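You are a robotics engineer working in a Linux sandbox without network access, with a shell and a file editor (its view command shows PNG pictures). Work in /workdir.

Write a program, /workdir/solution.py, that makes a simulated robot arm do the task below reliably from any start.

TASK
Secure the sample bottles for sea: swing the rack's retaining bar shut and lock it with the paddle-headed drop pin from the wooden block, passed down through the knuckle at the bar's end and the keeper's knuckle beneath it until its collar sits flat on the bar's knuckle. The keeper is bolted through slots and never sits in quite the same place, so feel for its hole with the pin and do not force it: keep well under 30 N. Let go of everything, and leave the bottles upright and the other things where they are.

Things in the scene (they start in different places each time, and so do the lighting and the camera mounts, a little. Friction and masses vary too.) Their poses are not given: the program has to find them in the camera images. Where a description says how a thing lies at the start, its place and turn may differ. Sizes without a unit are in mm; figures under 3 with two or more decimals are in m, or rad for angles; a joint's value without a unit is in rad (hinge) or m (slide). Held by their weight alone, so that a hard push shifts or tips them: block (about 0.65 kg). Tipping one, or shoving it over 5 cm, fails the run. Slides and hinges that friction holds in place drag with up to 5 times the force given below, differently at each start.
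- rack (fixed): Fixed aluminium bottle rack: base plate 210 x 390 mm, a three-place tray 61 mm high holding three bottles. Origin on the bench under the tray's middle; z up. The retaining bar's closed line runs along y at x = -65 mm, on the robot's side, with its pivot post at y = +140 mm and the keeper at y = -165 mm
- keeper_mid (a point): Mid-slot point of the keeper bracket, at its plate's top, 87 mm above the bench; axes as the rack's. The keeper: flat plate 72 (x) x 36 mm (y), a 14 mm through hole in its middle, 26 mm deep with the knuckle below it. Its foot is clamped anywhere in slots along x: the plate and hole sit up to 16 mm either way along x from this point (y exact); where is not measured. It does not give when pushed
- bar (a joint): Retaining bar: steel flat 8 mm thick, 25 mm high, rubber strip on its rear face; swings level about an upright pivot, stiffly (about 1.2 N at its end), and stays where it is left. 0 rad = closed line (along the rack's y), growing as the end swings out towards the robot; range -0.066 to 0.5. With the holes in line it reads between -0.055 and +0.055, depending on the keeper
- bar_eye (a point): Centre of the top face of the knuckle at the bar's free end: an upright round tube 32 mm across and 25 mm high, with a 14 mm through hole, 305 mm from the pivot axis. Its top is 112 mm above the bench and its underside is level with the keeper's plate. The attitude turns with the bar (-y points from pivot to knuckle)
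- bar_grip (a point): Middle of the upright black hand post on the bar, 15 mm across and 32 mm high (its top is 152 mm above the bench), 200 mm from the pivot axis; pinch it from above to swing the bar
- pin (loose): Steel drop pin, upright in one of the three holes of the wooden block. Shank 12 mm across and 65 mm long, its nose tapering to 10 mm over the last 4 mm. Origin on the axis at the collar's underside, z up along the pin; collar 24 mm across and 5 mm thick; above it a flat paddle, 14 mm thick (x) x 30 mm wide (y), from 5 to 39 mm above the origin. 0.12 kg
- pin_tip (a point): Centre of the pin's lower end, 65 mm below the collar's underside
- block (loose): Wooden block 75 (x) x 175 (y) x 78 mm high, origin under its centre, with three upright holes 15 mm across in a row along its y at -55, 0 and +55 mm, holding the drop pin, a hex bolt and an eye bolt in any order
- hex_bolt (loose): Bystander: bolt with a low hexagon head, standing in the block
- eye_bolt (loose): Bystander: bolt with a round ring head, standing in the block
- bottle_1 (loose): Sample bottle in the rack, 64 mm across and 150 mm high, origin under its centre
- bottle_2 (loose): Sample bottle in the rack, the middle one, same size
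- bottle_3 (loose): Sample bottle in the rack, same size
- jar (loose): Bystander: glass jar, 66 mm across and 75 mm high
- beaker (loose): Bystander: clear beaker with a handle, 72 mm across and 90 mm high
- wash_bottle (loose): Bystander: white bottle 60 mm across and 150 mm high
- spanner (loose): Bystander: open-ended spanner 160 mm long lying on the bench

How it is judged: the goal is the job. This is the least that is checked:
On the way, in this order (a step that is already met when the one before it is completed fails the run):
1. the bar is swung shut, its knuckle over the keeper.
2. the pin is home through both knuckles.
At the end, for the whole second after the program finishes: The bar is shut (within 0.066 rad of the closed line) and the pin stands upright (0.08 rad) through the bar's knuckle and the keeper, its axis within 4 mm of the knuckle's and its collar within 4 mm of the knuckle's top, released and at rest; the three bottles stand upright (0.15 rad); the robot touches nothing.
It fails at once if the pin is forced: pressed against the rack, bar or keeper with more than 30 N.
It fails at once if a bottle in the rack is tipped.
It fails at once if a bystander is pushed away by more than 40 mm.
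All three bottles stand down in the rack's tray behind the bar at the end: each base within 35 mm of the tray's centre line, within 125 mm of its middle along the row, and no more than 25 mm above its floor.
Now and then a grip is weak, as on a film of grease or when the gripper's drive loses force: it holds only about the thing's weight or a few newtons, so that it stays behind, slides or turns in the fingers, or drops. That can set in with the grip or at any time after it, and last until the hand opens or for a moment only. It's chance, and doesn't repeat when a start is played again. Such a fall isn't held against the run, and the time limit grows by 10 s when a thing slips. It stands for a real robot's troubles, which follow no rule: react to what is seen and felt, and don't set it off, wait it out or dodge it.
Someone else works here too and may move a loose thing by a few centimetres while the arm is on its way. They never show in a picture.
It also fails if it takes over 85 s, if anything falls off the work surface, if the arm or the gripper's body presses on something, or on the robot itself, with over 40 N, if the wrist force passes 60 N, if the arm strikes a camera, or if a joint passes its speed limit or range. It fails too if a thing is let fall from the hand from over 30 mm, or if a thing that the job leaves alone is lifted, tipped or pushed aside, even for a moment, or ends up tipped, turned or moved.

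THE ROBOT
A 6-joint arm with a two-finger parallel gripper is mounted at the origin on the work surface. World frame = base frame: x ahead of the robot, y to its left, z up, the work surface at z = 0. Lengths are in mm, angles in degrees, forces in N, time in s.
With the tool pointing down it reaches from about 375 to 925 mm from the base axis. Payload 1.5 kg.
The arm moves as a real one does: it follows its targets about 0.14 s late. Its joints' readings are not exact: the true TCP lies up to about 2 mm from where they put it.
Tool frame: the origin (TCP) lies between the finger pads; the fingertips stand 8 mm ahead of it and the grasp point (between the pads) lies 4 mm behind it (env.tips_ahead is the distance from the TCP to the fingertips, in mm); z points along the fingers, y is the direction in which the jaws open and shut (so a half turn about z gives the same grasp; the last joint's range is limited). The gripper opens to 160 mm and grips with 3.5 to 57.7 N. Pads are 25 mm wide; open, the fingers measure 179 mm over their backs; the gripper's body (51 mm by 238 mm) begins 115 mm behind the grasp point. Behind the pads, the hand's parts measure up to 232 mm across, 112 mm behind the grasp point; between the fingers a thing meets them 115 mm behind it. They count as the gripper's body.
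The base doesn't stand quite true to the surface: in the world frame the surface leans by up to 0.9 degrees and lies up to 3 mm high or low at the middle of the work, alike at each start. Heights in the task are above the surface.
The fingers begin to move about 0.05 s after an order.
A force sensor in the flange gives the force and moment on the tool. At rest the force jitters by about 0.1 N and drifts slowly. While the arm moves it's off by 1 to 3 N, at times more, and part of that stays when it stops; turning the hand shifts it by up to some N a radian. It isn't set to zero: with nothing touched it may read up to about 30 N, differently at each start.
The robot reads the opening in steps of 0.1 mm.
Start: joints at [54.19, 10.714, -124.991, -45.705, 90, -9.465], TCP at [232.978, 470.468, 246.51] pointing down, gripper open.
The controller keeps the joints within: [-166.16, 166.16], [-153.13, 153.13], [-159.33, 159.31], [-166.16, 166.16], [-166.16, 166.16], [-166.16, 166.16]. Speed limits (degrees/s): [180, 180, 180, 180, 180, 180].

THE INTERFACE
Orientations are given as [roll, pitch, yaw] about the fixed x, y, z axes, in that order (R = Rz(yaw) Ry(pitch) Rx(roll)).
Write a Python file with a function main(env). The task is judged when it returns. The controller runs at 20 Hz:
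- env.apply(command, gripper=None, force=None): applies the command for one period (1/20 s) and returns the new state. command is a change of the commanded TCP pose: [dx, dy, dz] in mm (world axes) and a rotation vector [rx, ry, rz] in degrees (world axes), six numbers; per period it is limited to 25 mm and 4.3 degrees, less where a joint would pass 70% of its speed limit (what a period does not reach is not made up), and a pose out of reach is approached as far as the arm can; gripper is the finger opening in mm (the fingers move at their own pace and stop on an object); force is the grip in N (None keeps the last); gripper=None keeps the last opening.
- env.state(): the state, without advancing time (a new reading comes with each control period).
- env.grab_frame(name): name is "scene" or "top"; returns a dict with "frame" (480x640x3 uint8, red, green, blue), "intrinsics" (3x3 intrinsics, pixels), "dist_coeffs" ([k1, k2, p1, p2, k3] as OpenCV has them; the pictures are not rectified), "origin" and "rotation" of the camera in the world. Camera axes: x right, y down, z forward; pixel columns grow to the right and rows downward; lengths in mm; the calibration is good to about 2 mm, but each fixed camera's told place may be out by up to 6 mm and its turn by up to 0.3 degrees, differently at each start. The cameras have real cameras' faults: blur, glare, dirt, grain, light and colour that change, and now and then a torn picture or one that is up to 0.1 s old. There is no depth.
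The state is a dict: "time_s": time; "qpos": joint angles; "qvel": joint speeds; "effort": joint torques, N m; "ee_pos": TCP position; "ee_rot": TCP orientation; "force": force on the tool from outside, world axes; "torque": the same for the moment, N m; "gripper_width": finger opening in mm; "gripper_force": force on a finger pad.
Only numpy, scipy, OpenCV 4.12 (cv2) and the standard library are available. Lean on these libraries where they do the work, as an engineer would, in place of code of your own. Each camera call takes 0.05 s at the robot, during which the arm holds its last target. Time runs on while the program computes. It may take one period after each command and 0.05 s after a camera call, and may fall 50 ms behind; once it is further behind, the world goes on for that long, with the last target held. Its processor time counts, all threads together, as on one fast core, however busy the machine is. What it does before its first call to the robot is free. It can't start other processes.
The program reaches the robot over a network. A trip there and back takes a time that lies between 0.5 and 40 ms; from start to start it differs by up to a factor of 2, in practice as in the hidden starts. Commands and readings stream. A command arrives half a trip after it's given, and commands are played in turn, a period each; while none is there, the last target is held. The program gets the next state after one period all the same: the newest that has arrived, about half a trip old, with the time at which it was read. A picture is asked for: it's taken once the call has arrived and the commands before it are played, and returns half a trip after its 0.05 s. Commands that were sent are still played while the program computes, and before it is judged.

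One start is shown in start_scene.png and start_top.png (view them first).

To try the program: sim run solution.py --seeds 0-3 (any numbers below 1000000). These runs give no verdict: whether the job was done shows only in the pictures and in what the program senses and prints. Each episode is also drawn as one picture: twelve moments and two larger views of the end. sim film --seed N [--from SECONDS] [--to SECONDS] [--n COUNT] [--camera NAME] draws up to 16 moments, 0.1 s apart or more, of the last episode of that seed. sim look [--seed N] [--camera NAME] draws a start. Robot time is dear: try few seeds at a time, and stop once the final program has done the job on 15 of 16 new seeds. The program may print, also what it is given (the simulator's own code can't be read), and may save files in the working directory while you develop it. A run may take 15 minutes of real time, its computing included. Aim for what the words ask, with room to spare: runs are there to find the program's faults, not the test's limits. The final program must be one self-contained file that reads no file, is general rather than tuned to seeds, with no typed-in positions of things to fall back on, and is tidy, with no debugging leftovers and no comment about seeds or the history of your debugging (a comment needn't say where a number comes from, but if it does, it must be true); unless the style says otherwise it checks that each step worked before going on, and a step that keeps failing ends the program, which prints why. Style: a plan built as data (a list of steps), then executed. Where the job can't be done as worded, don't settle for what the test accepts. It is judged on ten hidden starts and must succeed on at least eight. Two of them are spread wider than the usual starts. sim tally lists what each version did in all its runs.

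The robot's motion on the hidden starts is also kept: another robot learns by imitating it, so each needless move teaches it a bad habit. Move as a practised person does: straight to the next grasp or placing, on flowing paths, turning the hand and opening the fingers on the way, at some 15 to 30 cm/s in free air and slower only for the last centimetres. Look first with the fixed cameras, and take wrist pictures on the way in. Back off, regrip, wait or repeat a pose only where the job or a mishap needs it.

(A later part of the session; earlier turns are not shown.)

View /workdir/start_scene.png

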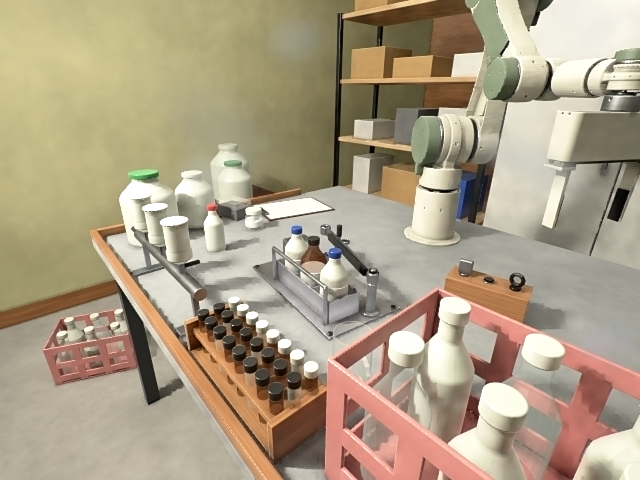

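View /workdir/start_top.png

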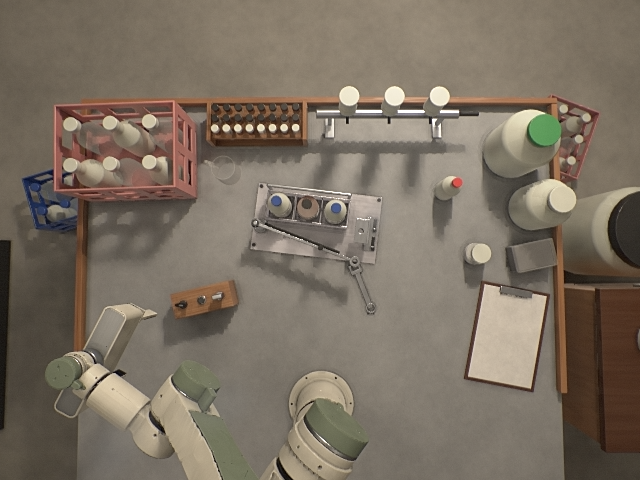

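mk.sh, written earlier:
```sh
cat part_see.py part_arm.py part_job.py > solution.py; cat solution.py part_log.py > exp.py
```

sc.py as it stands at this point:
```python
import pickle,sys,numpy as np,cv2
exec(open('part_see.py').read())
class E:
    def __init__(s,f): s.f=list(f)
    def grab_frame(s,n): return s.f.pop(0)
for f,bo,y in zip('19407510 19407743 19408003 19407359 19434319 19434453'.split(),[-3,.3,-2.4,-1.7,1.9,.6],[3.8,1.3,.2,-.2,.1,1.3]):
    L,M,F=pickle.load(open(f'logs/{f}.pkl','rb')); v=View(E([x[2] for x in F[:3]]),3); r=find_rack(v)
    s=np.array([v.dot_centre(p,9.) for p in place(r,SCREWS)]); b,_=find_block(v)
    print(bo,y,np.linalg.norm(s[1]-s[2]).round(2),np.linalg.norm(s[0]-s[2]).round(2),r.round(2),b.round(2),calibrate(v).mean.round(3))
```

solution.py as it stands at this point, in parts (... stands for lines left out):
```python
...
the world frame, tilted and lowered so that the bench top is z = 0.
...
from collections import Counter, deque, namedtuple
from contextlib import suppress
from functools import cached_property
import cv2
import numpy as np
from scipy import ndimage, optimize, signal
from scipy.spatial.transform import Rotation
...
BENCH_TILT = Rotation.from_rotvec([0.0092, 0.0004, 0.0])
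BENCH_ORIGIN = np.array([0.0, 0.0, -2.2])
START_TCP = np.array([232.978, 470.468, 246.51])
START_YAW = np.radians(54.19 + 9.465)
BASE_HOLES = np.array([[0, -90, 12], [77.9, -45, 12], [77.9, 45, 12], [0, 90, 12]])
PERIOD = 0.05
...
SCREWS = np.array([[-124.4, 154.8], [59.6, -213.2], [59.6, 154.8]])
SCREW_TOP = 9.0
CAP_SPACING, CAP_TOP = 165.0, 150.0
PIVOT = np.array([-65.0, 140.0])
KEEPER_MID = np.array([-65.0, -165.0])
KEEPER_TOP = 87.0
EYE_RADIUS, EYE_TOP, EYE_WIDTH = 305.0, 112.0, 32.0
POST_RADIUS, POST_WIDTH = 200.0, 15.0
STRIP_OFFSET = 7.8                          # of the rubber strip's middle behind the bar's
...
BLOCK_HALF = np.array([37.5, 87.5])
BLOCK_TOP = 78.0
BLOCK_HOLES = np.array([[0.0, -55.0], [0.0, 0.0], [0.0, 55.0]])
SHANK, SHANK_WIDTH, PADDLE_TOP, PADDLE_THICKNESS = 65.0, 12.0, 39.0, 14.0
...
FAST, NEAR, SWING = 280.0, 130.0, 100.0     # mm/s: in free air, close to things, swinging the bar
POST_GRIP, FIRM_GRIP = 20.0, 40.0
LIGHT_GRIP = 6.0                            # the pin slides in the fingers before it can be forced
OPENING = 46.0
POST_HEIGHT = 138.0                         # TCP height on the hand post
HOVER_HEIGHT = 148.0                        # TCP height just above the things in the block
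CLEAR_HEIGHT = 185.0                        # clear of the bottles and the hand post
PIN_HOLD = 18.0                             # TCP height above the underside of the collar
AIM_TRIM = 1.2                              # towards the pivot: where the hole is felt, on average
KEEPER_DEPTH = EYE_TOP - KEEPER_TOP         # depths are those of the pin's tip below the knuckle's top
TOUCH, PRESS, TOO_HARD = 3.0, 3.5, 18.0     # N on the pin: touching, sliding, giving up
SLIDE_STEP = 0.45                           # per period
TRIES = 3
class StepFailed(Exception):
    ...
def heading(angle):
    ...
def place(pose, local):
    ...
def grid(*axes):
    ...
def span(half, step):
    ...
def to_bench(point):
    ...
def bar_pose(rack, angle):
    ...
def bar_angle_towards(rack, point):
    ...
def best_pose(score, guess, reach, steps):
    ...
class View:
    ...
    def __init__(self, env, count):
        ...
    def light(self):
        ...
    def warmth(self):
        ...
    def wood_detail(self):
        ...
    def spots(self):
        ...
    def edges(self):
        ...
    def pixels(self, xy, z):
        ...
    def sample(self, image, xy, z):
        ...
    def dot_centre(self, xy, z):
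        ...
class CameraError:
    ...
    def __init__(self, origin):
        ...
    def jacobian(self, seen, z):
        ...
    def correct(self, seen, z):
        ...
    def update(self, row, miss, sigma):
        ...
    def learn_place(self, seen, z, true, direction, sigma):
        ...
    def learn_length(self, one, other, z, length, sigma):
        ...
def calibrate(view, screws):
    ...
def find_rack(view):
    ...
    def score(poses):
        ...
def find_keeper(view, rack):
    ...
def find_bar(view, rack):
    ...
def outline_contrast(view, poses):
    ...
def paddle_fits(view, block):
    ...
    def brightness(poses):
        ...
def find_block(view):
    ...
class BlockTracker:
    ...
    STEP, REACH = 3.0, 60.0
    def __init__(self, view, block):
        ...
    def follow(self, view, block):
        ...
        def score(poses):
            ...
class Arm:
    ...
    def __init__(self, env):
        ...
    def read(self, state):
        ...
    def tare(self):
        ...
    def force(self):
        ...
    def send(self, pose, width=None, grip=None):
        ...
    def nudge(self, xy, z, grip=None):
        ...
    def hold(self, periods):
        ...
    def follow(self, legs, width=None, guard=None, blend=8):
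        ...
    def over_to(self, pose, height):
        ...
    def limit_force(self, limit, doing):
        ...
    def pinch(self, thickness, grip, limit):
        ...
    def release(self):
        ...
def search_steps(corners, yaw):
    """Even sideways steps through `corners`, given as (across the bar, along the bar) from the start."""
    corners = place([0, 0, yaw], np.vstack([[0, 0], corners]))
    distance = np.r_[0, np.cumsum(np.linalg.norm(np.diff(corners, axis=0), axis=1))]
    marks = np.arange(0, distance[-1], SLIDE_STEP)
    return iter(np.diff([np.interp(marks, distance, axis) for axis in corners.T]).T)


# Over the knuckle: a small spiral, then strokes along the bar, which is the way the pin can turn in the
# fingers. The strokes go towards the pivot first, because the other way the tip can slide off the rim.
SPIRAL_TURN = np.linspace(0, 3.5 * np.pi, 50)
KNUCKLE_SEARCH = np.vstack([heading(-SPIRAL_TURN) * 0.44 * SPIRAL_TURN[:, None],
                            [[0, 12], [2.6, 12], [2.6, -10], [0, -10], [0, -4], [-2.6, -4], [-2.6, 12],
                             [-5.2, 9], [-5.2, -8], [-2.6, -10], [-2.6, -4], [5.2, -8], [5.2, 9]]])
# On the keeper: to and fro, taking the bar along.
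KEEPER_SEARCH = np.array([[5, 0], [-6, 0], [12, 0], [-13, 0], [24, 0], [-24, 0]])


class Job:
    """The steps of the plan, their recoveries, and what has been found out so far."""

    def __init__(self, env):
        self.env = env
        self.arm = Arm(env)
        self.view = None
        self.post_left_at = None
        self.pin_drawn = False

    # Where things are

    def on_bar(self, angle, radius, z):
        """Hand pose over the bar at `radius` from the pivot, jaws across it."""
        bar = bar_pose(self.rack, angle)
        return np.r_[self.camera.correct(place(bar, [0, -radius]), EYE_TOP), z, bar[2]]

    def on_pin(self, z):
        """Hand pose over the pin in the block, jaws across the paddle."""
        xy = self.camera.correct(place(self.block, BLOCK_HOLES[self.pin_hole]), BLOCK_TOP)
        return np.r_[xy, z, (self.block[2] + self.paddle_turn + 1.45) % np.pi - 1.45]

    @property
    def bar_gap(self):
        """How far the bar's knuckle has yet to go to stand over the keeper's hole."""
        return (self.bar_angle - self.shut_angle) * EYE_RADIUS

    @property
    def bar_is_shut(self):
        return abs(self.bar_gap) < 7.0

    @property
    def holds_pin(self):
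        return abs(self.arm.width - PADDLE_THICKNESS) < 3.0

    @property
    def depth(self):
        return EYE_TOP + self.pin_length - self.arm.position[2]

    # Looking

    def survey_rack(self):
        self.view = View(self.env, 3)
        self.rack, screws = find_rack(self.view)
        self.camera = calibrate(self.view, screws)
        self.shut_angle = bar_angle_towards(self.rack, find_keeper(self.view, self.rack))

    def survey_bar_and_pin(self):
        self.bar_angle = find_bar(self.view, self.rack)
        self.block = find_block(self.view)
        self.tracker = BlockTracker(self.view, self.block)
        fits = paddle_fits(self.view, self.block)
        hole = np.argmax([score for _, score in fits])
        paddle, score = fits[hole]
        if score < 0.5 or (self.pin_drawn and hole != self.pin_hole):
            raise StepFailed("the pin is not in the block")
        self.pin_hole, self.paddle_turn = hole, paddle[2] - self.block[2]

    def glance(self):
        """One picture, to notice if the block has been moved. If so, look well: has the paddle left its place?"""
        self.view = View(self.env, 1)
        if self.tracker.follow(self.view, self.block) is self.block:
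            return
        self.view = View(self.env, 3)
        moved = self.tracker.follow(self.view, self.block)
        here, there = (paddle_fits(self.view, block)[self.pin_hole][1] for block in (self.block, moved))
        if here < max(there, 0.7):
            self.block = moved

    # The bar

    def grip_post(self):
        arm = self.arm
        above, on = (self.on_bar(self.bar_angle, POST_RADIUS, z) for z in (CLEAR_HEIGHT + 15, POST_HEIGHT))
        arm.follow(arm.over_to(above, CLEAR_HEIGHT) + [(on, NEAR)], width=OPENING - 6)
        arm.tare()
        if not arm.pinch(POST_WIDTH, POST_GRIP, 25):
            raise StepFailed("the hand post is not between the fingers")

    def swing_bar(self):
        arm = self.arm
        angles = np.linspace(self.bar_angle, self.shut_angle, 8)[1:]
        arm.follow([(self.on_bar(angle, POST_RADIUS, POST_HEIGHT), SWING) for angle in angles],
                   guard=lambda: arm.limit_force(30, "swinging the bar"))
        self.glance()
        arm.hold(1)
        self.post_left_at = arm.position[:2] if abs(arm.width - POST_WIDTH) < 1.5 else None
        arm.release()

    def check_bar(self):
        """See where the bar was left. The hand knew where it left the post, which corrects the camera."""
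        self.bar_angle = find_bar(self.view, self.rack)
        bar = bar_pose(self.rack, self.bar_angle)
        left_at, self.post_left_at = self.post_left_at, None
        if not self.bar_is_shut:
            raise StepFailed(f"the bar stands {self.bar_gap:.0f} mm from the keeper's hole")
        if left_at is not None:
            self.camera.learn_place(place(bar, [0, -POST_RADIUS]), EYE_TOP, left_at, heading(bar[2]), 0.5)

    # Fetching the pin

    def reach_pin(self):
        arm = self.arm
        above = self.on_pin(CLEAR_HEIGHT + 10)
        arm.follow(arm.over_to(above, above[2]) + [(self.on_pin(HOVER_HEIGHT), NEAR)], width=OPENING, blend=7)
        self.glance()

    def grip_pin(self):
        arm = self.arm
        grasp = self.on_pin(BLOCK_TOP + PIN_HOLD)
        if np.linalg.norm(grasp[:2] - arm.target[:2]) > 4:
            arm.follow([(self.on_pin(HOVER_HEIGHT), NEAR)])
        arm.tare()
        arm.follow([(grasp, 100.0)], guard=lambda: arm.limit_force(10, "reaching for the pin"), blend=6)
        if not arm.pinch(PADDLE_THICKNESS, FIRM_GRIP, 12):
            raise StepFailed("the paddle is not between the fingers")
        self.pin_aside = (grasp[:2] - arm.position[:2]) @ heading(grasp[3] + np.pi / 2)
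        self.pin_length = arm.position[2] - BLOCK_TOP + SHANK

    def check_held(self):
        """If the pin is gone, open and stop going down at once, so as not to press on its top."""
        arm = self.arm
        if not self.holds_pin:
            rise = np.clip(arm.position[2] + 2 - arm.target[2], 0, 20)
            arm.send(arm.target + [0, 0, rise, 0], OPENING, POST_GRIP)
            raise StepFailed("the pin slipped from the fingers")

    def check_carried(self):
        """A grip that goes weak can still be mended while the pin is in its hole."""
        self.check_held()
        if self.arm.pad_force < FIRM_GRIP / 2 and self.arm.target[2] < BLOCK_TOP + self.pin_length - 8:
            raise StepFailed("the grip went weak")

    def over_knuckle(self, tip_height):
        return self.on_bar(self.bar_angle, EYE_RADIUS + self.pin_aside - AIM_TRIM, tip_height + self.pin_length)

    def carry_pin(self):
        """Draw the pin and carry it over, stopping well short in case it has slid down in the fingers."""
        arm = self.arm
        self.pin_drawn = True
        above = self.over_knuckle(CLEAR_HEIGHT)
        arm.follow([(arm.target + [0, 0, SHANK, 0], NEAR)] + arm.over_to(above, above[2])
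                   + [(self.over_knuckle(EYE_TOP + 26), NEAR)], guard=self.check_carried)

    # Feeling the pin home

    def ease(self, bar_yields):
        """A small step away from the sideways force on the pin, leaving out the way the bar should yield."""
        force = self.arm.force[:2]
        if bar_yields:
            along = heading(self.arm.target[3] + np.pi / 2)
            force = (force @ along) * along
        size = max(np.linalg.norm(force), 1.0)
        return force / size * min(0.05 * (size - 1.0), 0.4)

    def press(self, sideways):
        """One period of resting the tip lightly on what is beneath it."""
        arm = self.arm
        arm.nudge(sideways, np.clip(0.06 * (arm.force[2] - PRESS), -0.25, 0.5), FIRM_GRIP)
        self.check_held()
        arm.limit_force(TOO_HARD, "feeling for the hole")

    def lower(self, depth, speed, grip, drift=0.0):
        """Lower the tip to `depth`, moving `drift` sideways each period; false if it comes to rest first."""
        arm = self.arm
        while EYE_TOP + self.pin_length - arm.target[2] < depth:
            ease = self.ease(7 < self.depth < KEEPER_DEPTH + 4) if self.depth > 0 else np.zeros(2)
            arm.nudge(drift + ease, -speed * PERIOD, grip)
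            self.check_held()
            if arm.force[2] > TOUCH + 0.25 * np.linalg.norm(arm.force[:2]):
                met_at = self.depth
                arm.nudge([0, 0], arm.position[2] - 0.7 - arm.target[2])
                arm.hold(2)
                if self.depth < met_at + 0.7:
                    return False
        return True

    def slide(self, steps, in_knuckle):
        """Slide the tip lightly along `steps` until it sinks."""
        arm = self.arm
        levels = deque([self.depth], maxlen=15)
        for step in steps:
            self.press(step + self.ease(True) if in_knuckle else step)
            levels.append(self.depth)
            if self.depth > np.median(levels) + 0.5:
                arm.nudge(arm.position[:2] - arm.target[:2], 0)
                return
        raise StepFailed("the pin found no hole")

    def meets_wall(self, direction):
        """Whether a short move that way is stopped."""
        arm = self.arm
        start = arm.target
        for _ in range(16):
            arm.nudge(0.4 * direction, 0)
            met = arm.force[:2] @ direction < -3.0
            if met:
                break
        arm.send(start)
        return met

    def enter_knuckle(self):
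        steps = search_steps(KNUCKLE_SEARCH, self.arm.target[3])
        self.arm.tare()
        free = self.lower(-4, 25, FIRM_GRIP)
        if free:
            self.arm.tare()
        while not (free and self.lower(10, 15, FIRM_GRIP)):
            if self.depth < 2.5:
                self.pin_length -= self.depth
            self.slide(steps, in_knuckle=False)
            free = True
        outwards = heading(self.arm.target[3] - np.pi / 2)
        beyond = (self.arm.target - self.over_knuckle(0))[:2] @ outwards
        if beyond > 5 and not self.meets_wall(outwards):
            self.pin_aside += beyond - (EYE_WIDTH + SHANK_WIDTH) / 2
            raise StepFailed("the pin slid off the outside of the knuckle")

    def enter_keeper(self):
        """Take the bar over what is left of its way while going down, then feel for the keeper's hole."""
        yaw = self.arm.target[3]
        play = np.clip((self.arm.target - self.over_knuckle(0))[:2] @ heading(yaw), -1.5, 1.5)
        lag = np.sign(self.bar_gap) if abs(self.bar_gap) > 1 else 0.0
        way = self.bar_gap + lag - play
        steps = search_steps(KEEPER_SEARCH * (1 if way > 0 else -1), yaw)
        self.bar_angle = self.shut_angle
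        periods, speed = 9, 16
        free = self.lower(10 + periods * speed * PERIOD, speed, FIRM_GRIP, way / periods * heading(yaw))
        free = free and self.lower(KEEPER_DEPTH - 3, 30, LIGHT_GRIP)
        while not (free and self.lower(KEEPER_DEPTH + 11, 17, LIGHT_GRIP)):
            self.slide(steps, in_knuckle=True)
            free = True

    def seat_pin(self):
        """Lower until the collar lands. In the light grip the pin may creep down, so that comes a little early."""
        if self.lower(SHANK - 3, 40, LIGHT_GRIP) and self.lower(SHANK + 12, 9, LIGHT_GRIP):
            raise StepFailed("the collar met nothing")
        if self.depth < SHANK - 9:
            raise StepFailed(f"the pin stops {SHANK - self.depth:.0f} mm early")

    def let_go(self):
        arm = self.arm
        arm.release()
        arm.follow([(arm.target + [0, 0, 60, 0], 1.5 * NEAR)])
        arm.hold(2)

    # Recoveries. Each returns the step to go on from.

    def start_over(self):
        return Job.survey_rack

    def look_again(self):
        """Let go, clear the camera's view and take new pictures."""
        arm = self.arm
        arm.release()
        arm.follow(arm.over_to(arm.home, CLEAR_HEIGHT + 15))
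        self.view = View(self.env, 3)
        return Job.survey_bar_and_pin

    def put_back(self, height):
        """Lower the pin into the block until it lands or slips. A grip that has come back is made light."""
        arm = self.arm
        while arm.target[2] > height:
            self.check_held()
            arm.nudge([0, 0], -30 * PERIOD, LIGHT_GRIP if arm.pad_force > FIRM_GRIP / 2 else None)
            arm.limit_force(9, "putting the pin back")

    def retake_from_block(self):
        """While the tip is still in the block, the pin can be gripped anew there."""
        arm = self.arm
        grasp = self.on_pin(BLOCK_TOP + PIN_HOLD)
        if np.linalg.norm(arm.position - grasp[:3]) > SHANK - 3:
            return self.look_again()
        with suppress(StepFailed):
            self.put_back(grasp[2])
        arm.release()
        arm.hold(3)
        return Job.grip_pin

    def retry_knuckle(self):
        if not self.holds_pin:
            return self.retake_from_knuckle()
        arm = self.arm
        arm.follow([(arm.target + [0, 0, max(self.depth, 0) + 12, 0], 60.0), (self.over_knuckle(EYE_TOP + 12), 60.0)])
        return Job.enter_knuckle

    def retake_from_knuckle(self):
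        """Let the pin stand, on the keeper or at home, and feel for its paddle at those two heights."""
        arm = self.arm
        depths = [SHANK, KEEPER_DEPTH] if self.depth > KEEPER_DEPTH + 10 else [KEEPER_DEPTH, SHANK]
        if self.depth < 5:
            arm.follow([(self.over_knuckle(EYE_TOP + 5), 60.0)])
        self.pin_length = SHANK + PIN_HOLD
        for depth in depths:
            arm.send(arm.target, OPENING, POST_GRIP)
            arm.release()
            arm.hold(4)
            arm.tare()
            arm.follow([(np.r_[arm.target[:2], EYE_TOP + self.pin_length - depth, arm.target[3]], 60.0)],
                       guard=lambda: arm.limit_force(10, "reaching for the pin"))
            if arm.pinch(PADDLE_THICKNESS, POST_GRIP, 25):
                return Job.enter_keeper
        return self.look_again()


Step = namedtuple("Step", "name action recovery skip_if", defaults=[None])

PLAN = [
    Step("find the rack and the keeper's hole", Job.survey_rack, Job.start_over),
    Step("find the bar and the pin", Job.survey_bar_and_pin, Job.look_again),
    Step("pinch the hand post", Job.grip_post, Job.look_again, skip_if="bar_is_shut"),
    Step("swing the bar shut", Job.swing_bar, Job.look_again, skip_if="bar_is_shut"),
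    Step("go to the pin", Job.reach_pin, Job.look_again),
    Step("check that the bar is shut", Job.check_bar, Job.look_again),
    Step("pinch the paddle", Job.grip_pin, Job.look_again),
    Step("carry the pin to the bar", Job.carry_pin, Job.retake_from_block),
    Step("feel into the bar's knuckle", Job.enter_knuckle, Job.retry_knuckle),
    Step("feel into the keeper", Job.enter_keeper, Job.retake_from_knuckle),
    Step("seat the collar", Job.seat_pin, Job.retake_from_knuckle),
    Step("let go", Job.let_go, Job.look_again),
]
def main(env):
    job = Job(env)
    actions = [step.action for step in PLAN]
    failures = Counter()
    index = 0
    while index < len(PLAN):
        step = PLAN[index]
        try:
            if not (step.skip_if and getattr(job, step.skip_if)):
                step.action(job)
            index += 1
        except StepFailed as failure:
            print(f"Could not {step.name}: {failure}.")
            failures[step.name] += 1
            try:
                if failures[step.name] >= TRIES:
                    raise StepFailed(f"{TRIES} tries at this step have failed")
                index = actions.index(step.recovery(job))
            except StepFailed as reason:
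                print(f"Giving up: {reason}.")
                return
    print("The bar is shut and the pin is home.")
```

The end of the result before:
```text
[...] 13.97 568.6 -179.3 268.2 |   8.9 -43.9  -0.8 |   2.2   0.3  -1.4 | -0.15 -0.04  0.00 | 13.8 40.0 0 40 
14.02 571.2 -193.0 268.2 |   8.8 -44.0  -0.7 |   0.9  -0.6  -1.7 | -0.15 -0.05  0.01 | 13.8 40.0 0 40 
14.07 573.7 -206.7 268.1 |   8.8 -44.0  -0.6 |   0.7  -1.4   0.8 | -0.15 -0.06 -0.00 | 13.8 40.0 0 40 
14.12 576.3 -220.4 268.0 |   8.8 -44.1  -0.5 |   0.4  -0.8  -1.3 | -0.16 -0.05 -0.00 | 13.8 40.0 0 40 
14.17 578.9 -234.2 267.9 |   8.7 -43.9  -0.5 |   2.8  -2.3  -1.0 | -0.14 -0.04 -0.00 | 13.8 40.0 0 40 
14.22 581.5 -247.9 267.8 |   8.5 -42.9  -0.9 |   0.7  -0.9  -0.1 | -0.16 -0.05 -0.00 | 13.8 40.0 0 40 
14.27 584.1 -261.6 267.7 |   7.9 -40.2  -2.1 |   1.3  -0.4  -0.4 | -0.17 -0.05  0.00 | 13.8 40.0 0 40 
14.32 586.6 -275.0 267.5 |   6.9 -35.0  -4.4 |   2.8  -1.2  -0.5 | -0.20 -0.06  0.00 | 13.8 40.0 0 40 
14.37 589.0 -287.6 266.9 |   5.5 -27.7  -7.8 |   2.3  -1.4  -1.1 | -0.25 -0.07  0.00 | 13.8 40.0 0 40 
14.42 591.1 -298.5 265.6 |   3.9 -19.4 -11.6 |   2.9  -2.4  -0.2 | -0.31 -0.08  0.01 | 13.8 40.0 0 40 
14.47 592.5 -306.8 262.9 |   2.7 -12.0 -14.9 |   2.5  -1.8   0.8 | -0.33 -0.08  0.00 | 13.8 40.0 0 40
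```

```bash
cd /workdir && python3 - <<'E'
s=open('part_job.py').read()
s=s.replace('Step = namedtuple("Step", "name action recovery skip_if", defaults=[None])','Step = namedtuple("Step", "name action recovery skip_if tries", defaults=[None, 3])')
s=s.replace('Job.carry_pin, Job.retake_from_block),','Job.carry_pin, Job.retake_from_block, tries=8),')
s=s.replace('>= TRIES:','>= step.tries:').replace('f"{TRIES} tries','f"{step.tries} tries')
open('part_job.py','w').write(s)
s=open('part_see.py').read().replace('TRIES = 3\n','');open('part_see.py','w').write(s)
E
sh mk.sh; grep -n "TRIES\|tries" solution.py; awk 'length>120' solution.py; cat f8.py
cat > f9.py <<'E'

def FAULT(s,g):
    k=sum(1 for _,n in s.M if n=='carry_pin')
    if s.step=='carry_pin' and k<=4 and s.n>2*k and g[0]==0: g[1]=min(g[1],14)
    return g
E
cat exp.py f9.py > e9.py; sim run e9.py --seeds 5000 2>&1 | grep -v 'drawn\|printed'
```

```text
766:Step = namedtuple("Step", "name action recovery skip_if tries", defaults=[None, 3])
776:    Step("carry the pin to the bar", Job.carry_pin, Job.retake_from_block, tries=8),
799:                if failures[step.name] >= step.tries:
800:                    raise StepFailed(f"{step.tries} tries at this step have failed")

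_rd=Arm.read
def _read(a,st):
    _rd(a,st); e=a.env
    if e.step=='carry_pin' and e.n>8 and sum(m[1]=='carry_pin' for m in e.M)==1 and e.n<22: a.pad_force=8
Arm.read=_read
def FAULT(s,g):
    if s.step=='carry_pin' and sum(m[1]=='carry_pin' for m in s.M)==1 and 12<s.n<17 and g[0]==0: return [17,g[1]]
    return g
seed 5000: ran (29.16 s, 0.25 s of it while the program computed)
  peaks (forces smoothed over 0.04 s; joint_speed as a share of its limit): {'wrist_N': 10.4, 'joint_speed': 0.25}
    logs/21173823.pkl
    Could not carry the pin to the bar: the grip went weak.
    Could not carry the pin to the bar: the grip went weak.
    Could not carry the pin to the bar: the grip went weak.
    Could not carry the pin to the bar: the grip went weak.
      gap 0.7 (slide d0.0 0.2s) | knuckle [-0.6 -1.5] | keeper [ 0.5 -1.9] | seat 64.5 dlen -1.0
    The bar is shut and the pin is home.
1 run
```

```bash
cd /workdir && sim run solution.py --seeds 6000-6007 2>&1 | grep -v 'printed'
```

```text
seed 6000: ran (19.38 s, 0.24 s of it while the program computed)
  peaks (forces smoothed over 0.04 s; joint_speed as a share of its limit): {'wrist_N': 12.59, 'joint_speed': 0.23}
    The bar is shut and the pin is home.
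seed 6001: ran (20.42 s, 0.27 s of it while the program computed)
  peaks (forces smoothed over 0.04 s; joint_speed as a share of its limit): {'wrist_N': 12.86, 'joint_speed': 0.26}
    The bar is shut and the pin is home.
seed 6002: ran (20.88 s, 0.24 s of it while the program computed)
  peaks (forces smoothed over 0.04 s; joint_speed as a share of its limit): {'wrist_N': 10.82, 'joint_speed': 0.24}
    The bar is shut and the pin is home.
seed 6003: ran (24.28 s, 0.25 s of it while the program computed)
  peaks (forces smoothed over 0.04 s; joint_speed as a share of its limit): {'wrist_N': 10.79, 'joint_speed': 0.25}
    The bar is shut and the pin is home.
seed 6004: ran (19.97 s, 0.22 s of it while the program computed)
  peaks (forces smoothed over 0.04 s; joint_speed as a share of its limit): {'wrist_N': 9.7, 'joint_speed': 0.23}
    The bar is shut and the pin is home.
seed 6005: ran (21.55 s, 0.25 s of it while the program computed)
  peaks (forces smoothed over 0.04 s; joint_speed as a share of its limit): {'wrist_N': 11.66, 'joint_speed': 0.28}
    Could not carry the pin to the bar: the grip went weak.
    The bar is shut and the pin is home.
seed 6006: ran (20.52 s, 0.24 s of it while the program computed)
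  peaks (forces smoothed over 0.04 s; joint_speed as a share of its limit): {'wrist_N': 10.32, 'joint_speed': 0.28}
    The bar is shut and the pin is home.
seed 6007: ran (20.42 s, 0.23 s of it while the program computed)
  peaks (forces smoothed over 0.04 s; joint_speed as a share of its limit): {'wrist_N': 12.07, 'joint_speed': 0.23}
    The bar is shut and the pin is home.
seed 6000 drawn, picture: /workdir/pics/film_160_6000.png
seed 6001 drawn, picture: /workdir/pics/film_160_6001.png
seed 6002 drawn, picture: /workdir/pics/film_160_6002.png
seed 6003 drawn, picture: /workdir/pics/film_160_6003.png
seed 6004 drawn, picture: /workdir/pics/film_160_6004.png
seed 6005 drawn, picture: /workdir/pics/film_160_6005.png
seed 6006 drawn, picture: /workdir/pics/film_160_6006.png
seed 6007 drawn, picture: /workdir/pics/film_160_6007.png
8 run
```

```bash
cd /workdir && sim run solution.py --seeds 6008-6015 2>&1 | grep -v 'printed'; sim tally | tail -4; python3 -c "
import cv2;print(cv2.imread('pics/film_160_6000.png').shape)"
```

View /workdir/pics/film_160_6003.png

```text
seed 6008: ran (19.05 s, 0.25 s of it while the program computed)
  peaks (forces smoothed over 0.04 s; joint_speed as a share of its limit): {'wrist_N': 12.49, 'joint_speed': 0.3}
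    The bar is shut and the pin is home.
seed 6009: ran (19.92 s, 0.26 s of it while the program computed)
  peaks (forces smoothed over 0.04 s; joint_speed as a share of its limit): {'wrist_N': 10.74, 'joint_speed': 0.25}
    The bar is shut and the pin is home.
seed 6010: ran (20.77 s, 0.29 s of it while the program computed)
  peaks (forces smoothed over 0.04 s; joint_speed as a share of its limit): {'wrist_N': 7.68, 'joint_speed': 0.24}
    The bar is shut and the pin is home.
seed 6011: ran (23.47 s, 0.24 s of it while the program computed)
  peaks (forces smoothed over 0.04 s; joint_speed as a share of its limit): {'wrist_N': 11.57, 'joint_speed': 0.22}
    Could not carry the pin to the bar: the grip went weak.
    Could not carry the pin to the bar: the grip went weak.
    The bar is shut and the pin is home.
seed 6012: ran (21.89 s, 0.23 s of it while the program computed)
  peaks (forces smoothed over 0.04 s; joint_speed as a share of its limit): {'wrist_N': 12.04, 'joint_speed': 0.27}
    Could not carry the pin to the bar: the grip went weak.
    The bar is shut and the pin is home.
seed 6013: ran (20.23 s, 0.24 s of it while the program computed)
  peaks (forces smoothed over 0.04 s; joint_speed as a share of its limit): {'wrist_N': 10.05, 'joint_speed': 0.22}
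    The bar is shut and the pin is home.
seed 6014: ran (19.87 s, 0.24 s of it while the program computed)
  peaks (forces smoothed over 0.04 s; joint_speed as a share of its limit): {'wrist_N': 11.84, 'joint_speed': 0.3}
    The bar is shut and the pin is home.
seed 6015: ran (22.05 s, 0.23 s of it while the program computed)
  peaks (forces smoothed over 0.04 s; joint_speed as a share of its limit): {'wrist_N': 10.41, 'joint_speed': 0.25}
    The bar is shut and the pin is home.
seed 6008 drawn, picture: /workdir/pics/film_168_6008.png
seed 6009 drawn, picture: /workdir/pics/film_168_6009.png
seed 6010 drawn, picture: /workdir/pics/film_168_6010.png
seed 6011 drawn, picture: /workdir/pics/film_168_6011.png
seed 6012 drawn, picture: /workdir/pics/film_168_6012.png
seed 6013 drawn, picture: /workdir/pics/film_168_6013.png
seed 6014 drawn, picture: /workdir/pics/film_168_6014.png
seed 6015 drawn, picture: /workdir/pics/film_168_6015.png
8 run
version 18, exp.py: 3 runs, on seeds 1036-1037,5000; peak wrist force 10 N, highest fall 0 mm, largest shift of a thing to be left alone 4 mm
version 19, solution.py: 16 runs, on seeds 5000-5015; peak wrist force 13 N, highest fall 0 mm, largest shift of a thing to be left alone 4 mm
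version 20, e9.py: 1 runs, on seeds 5000; peak wrist force 10 N, highest fall 0 mm, largest shift of a thing to be left alone 4 mm
version 21, solution.py as it stands: 16 runs, on seeds 6000-6015; peak wrist force 13 N, highest fall 0 mm, largest shift of a thing to be left alone 6 mm
(1125, 1200, 3)
```

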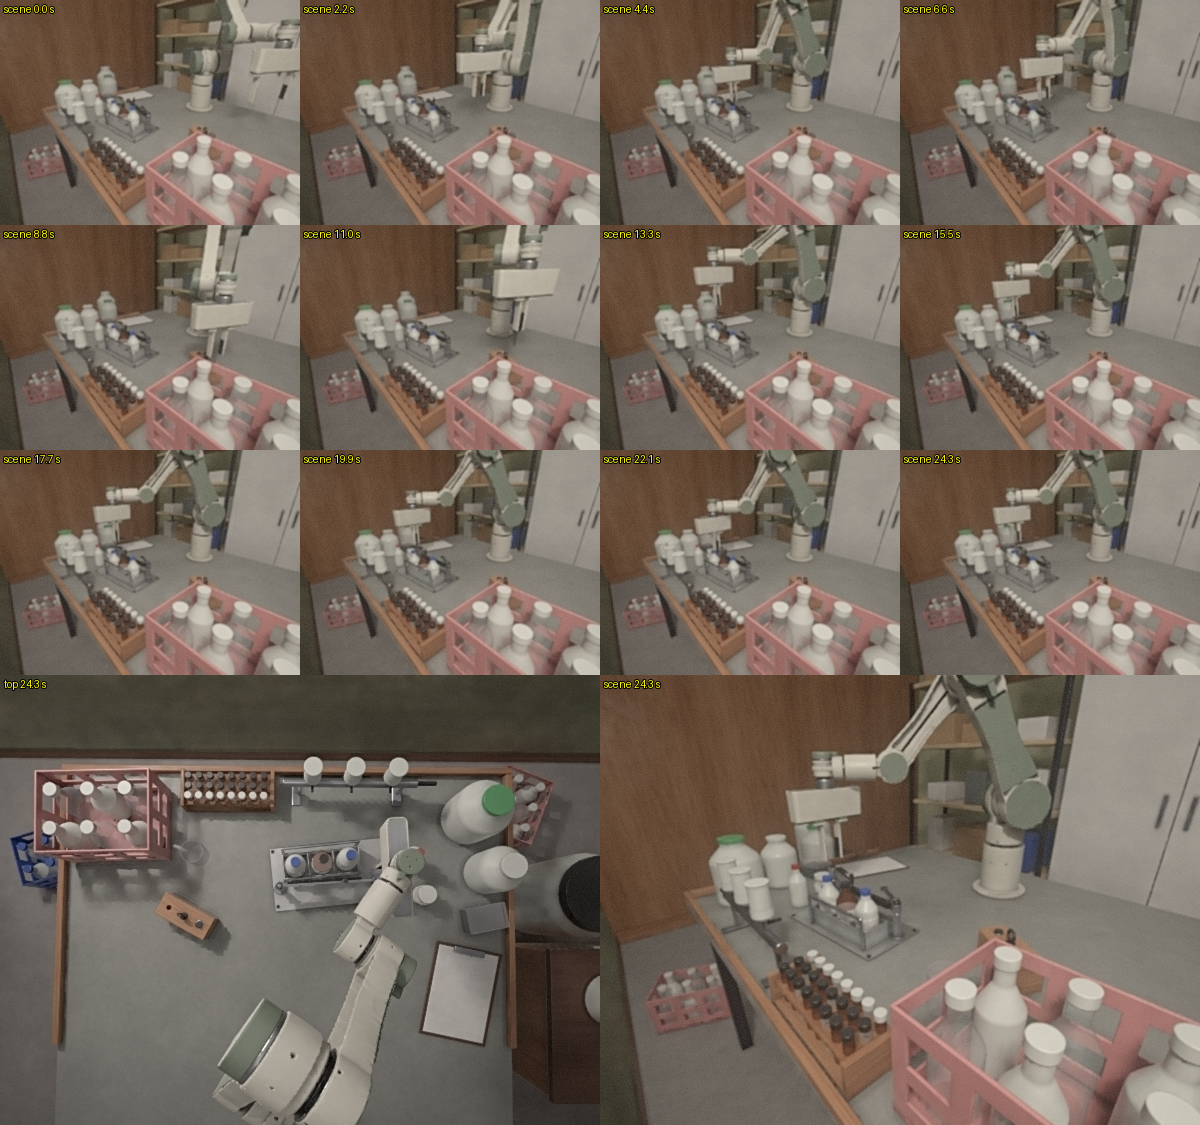

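```bash
cd /workdir && python3 - <<'E'
import cv2,glob,numpy as np
T=[]
for s in range(6000,6016):
    im=cv2.imread(glob.glob(f'pics/film_*_{s}.png')[0])[675:,600:]
    c=cv2.resize(im[120:300,140:350],None,fx=2,fy=2,interpolation=cv2.INTER_CUBIC)
    cv2.putText(c,str(s),(5,20),0,.7,(0,255,255),2);T.append(c)
cv2.imwrite('ends.png',np.vstack([np.hstack(T[i:i+4]) for i in range(0,16,4)]))
E
grep -n "seed\|open(\|pickle\|TODO" solution.py
```

View /workdir/ends.png

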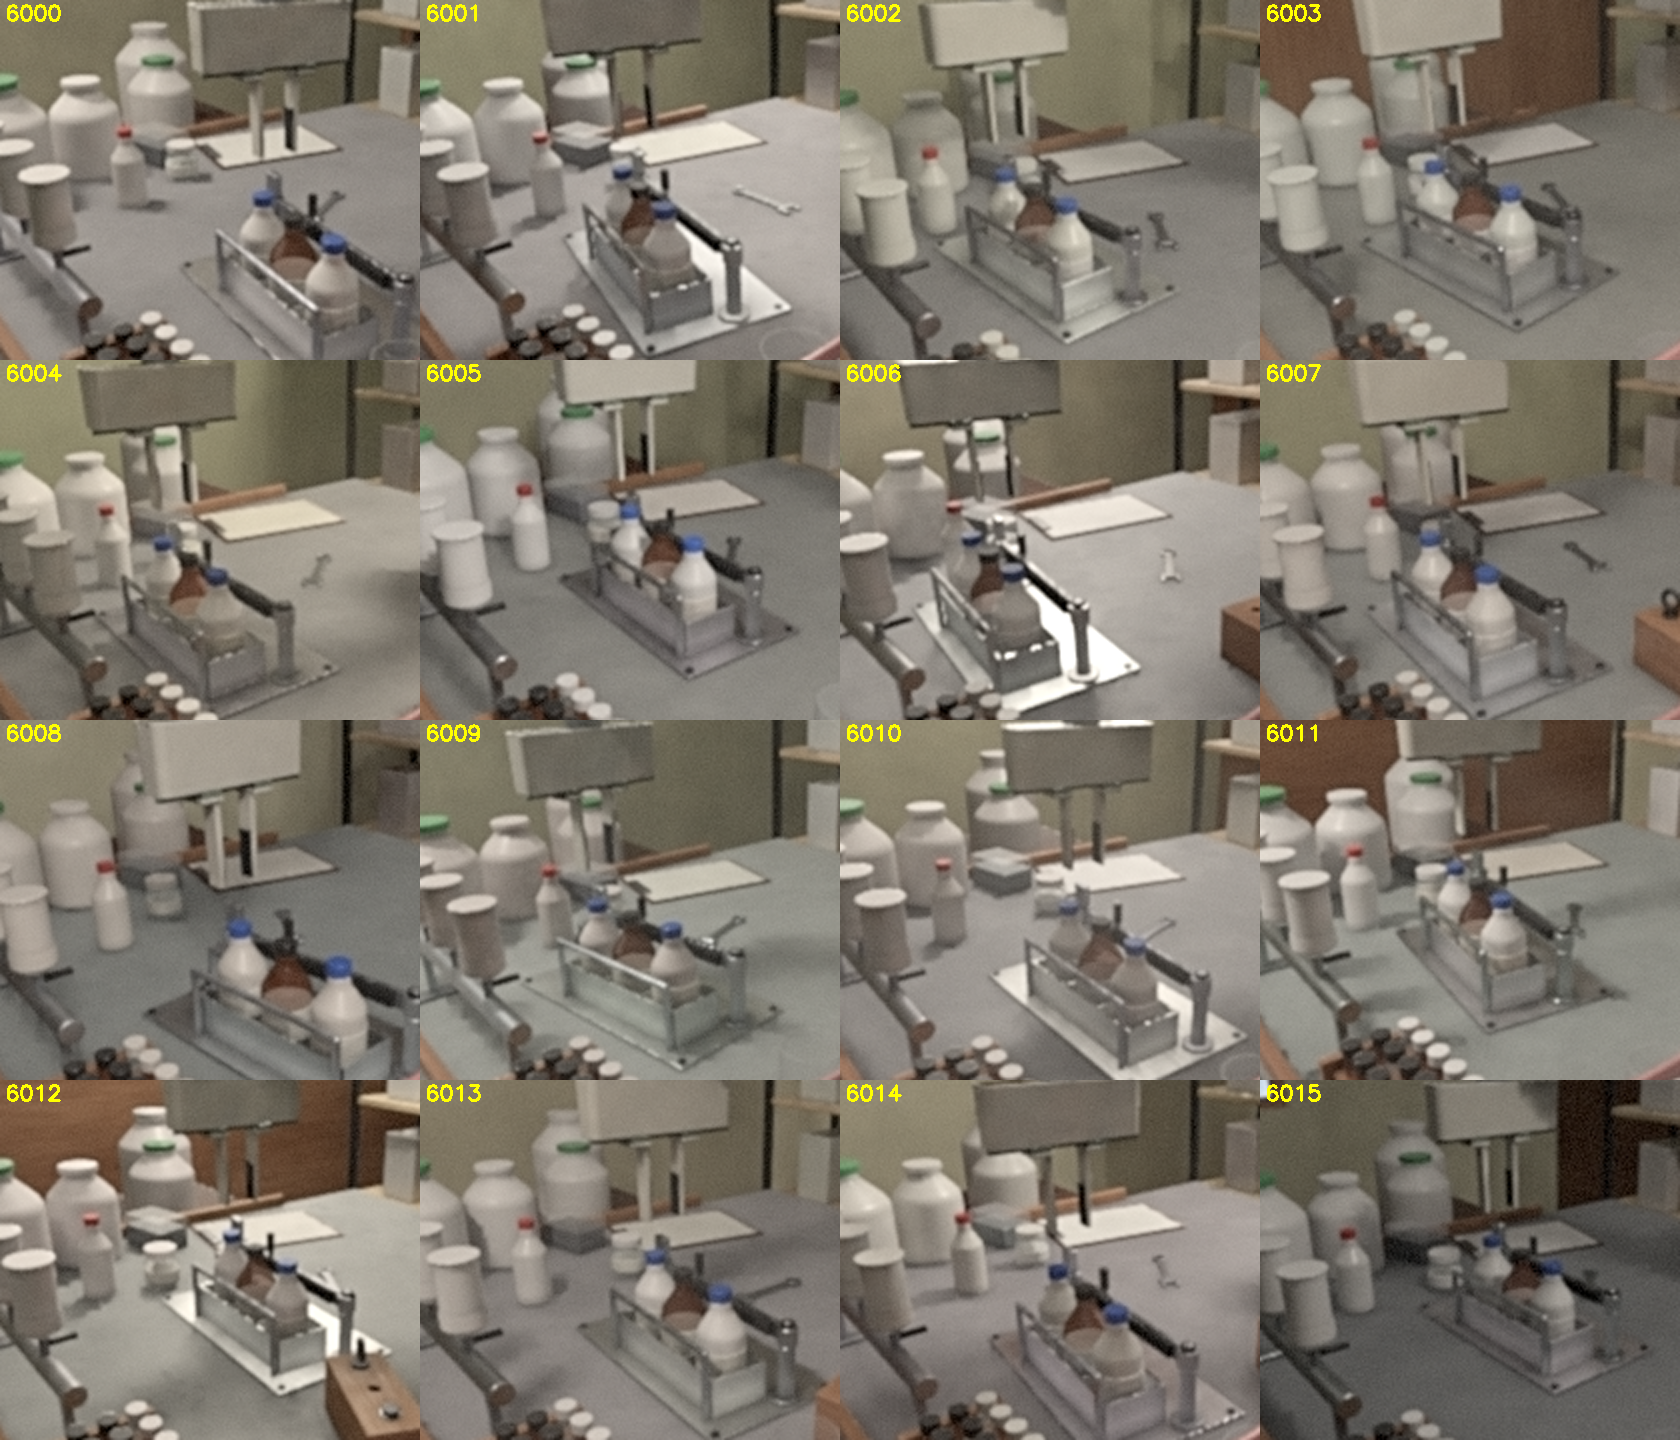

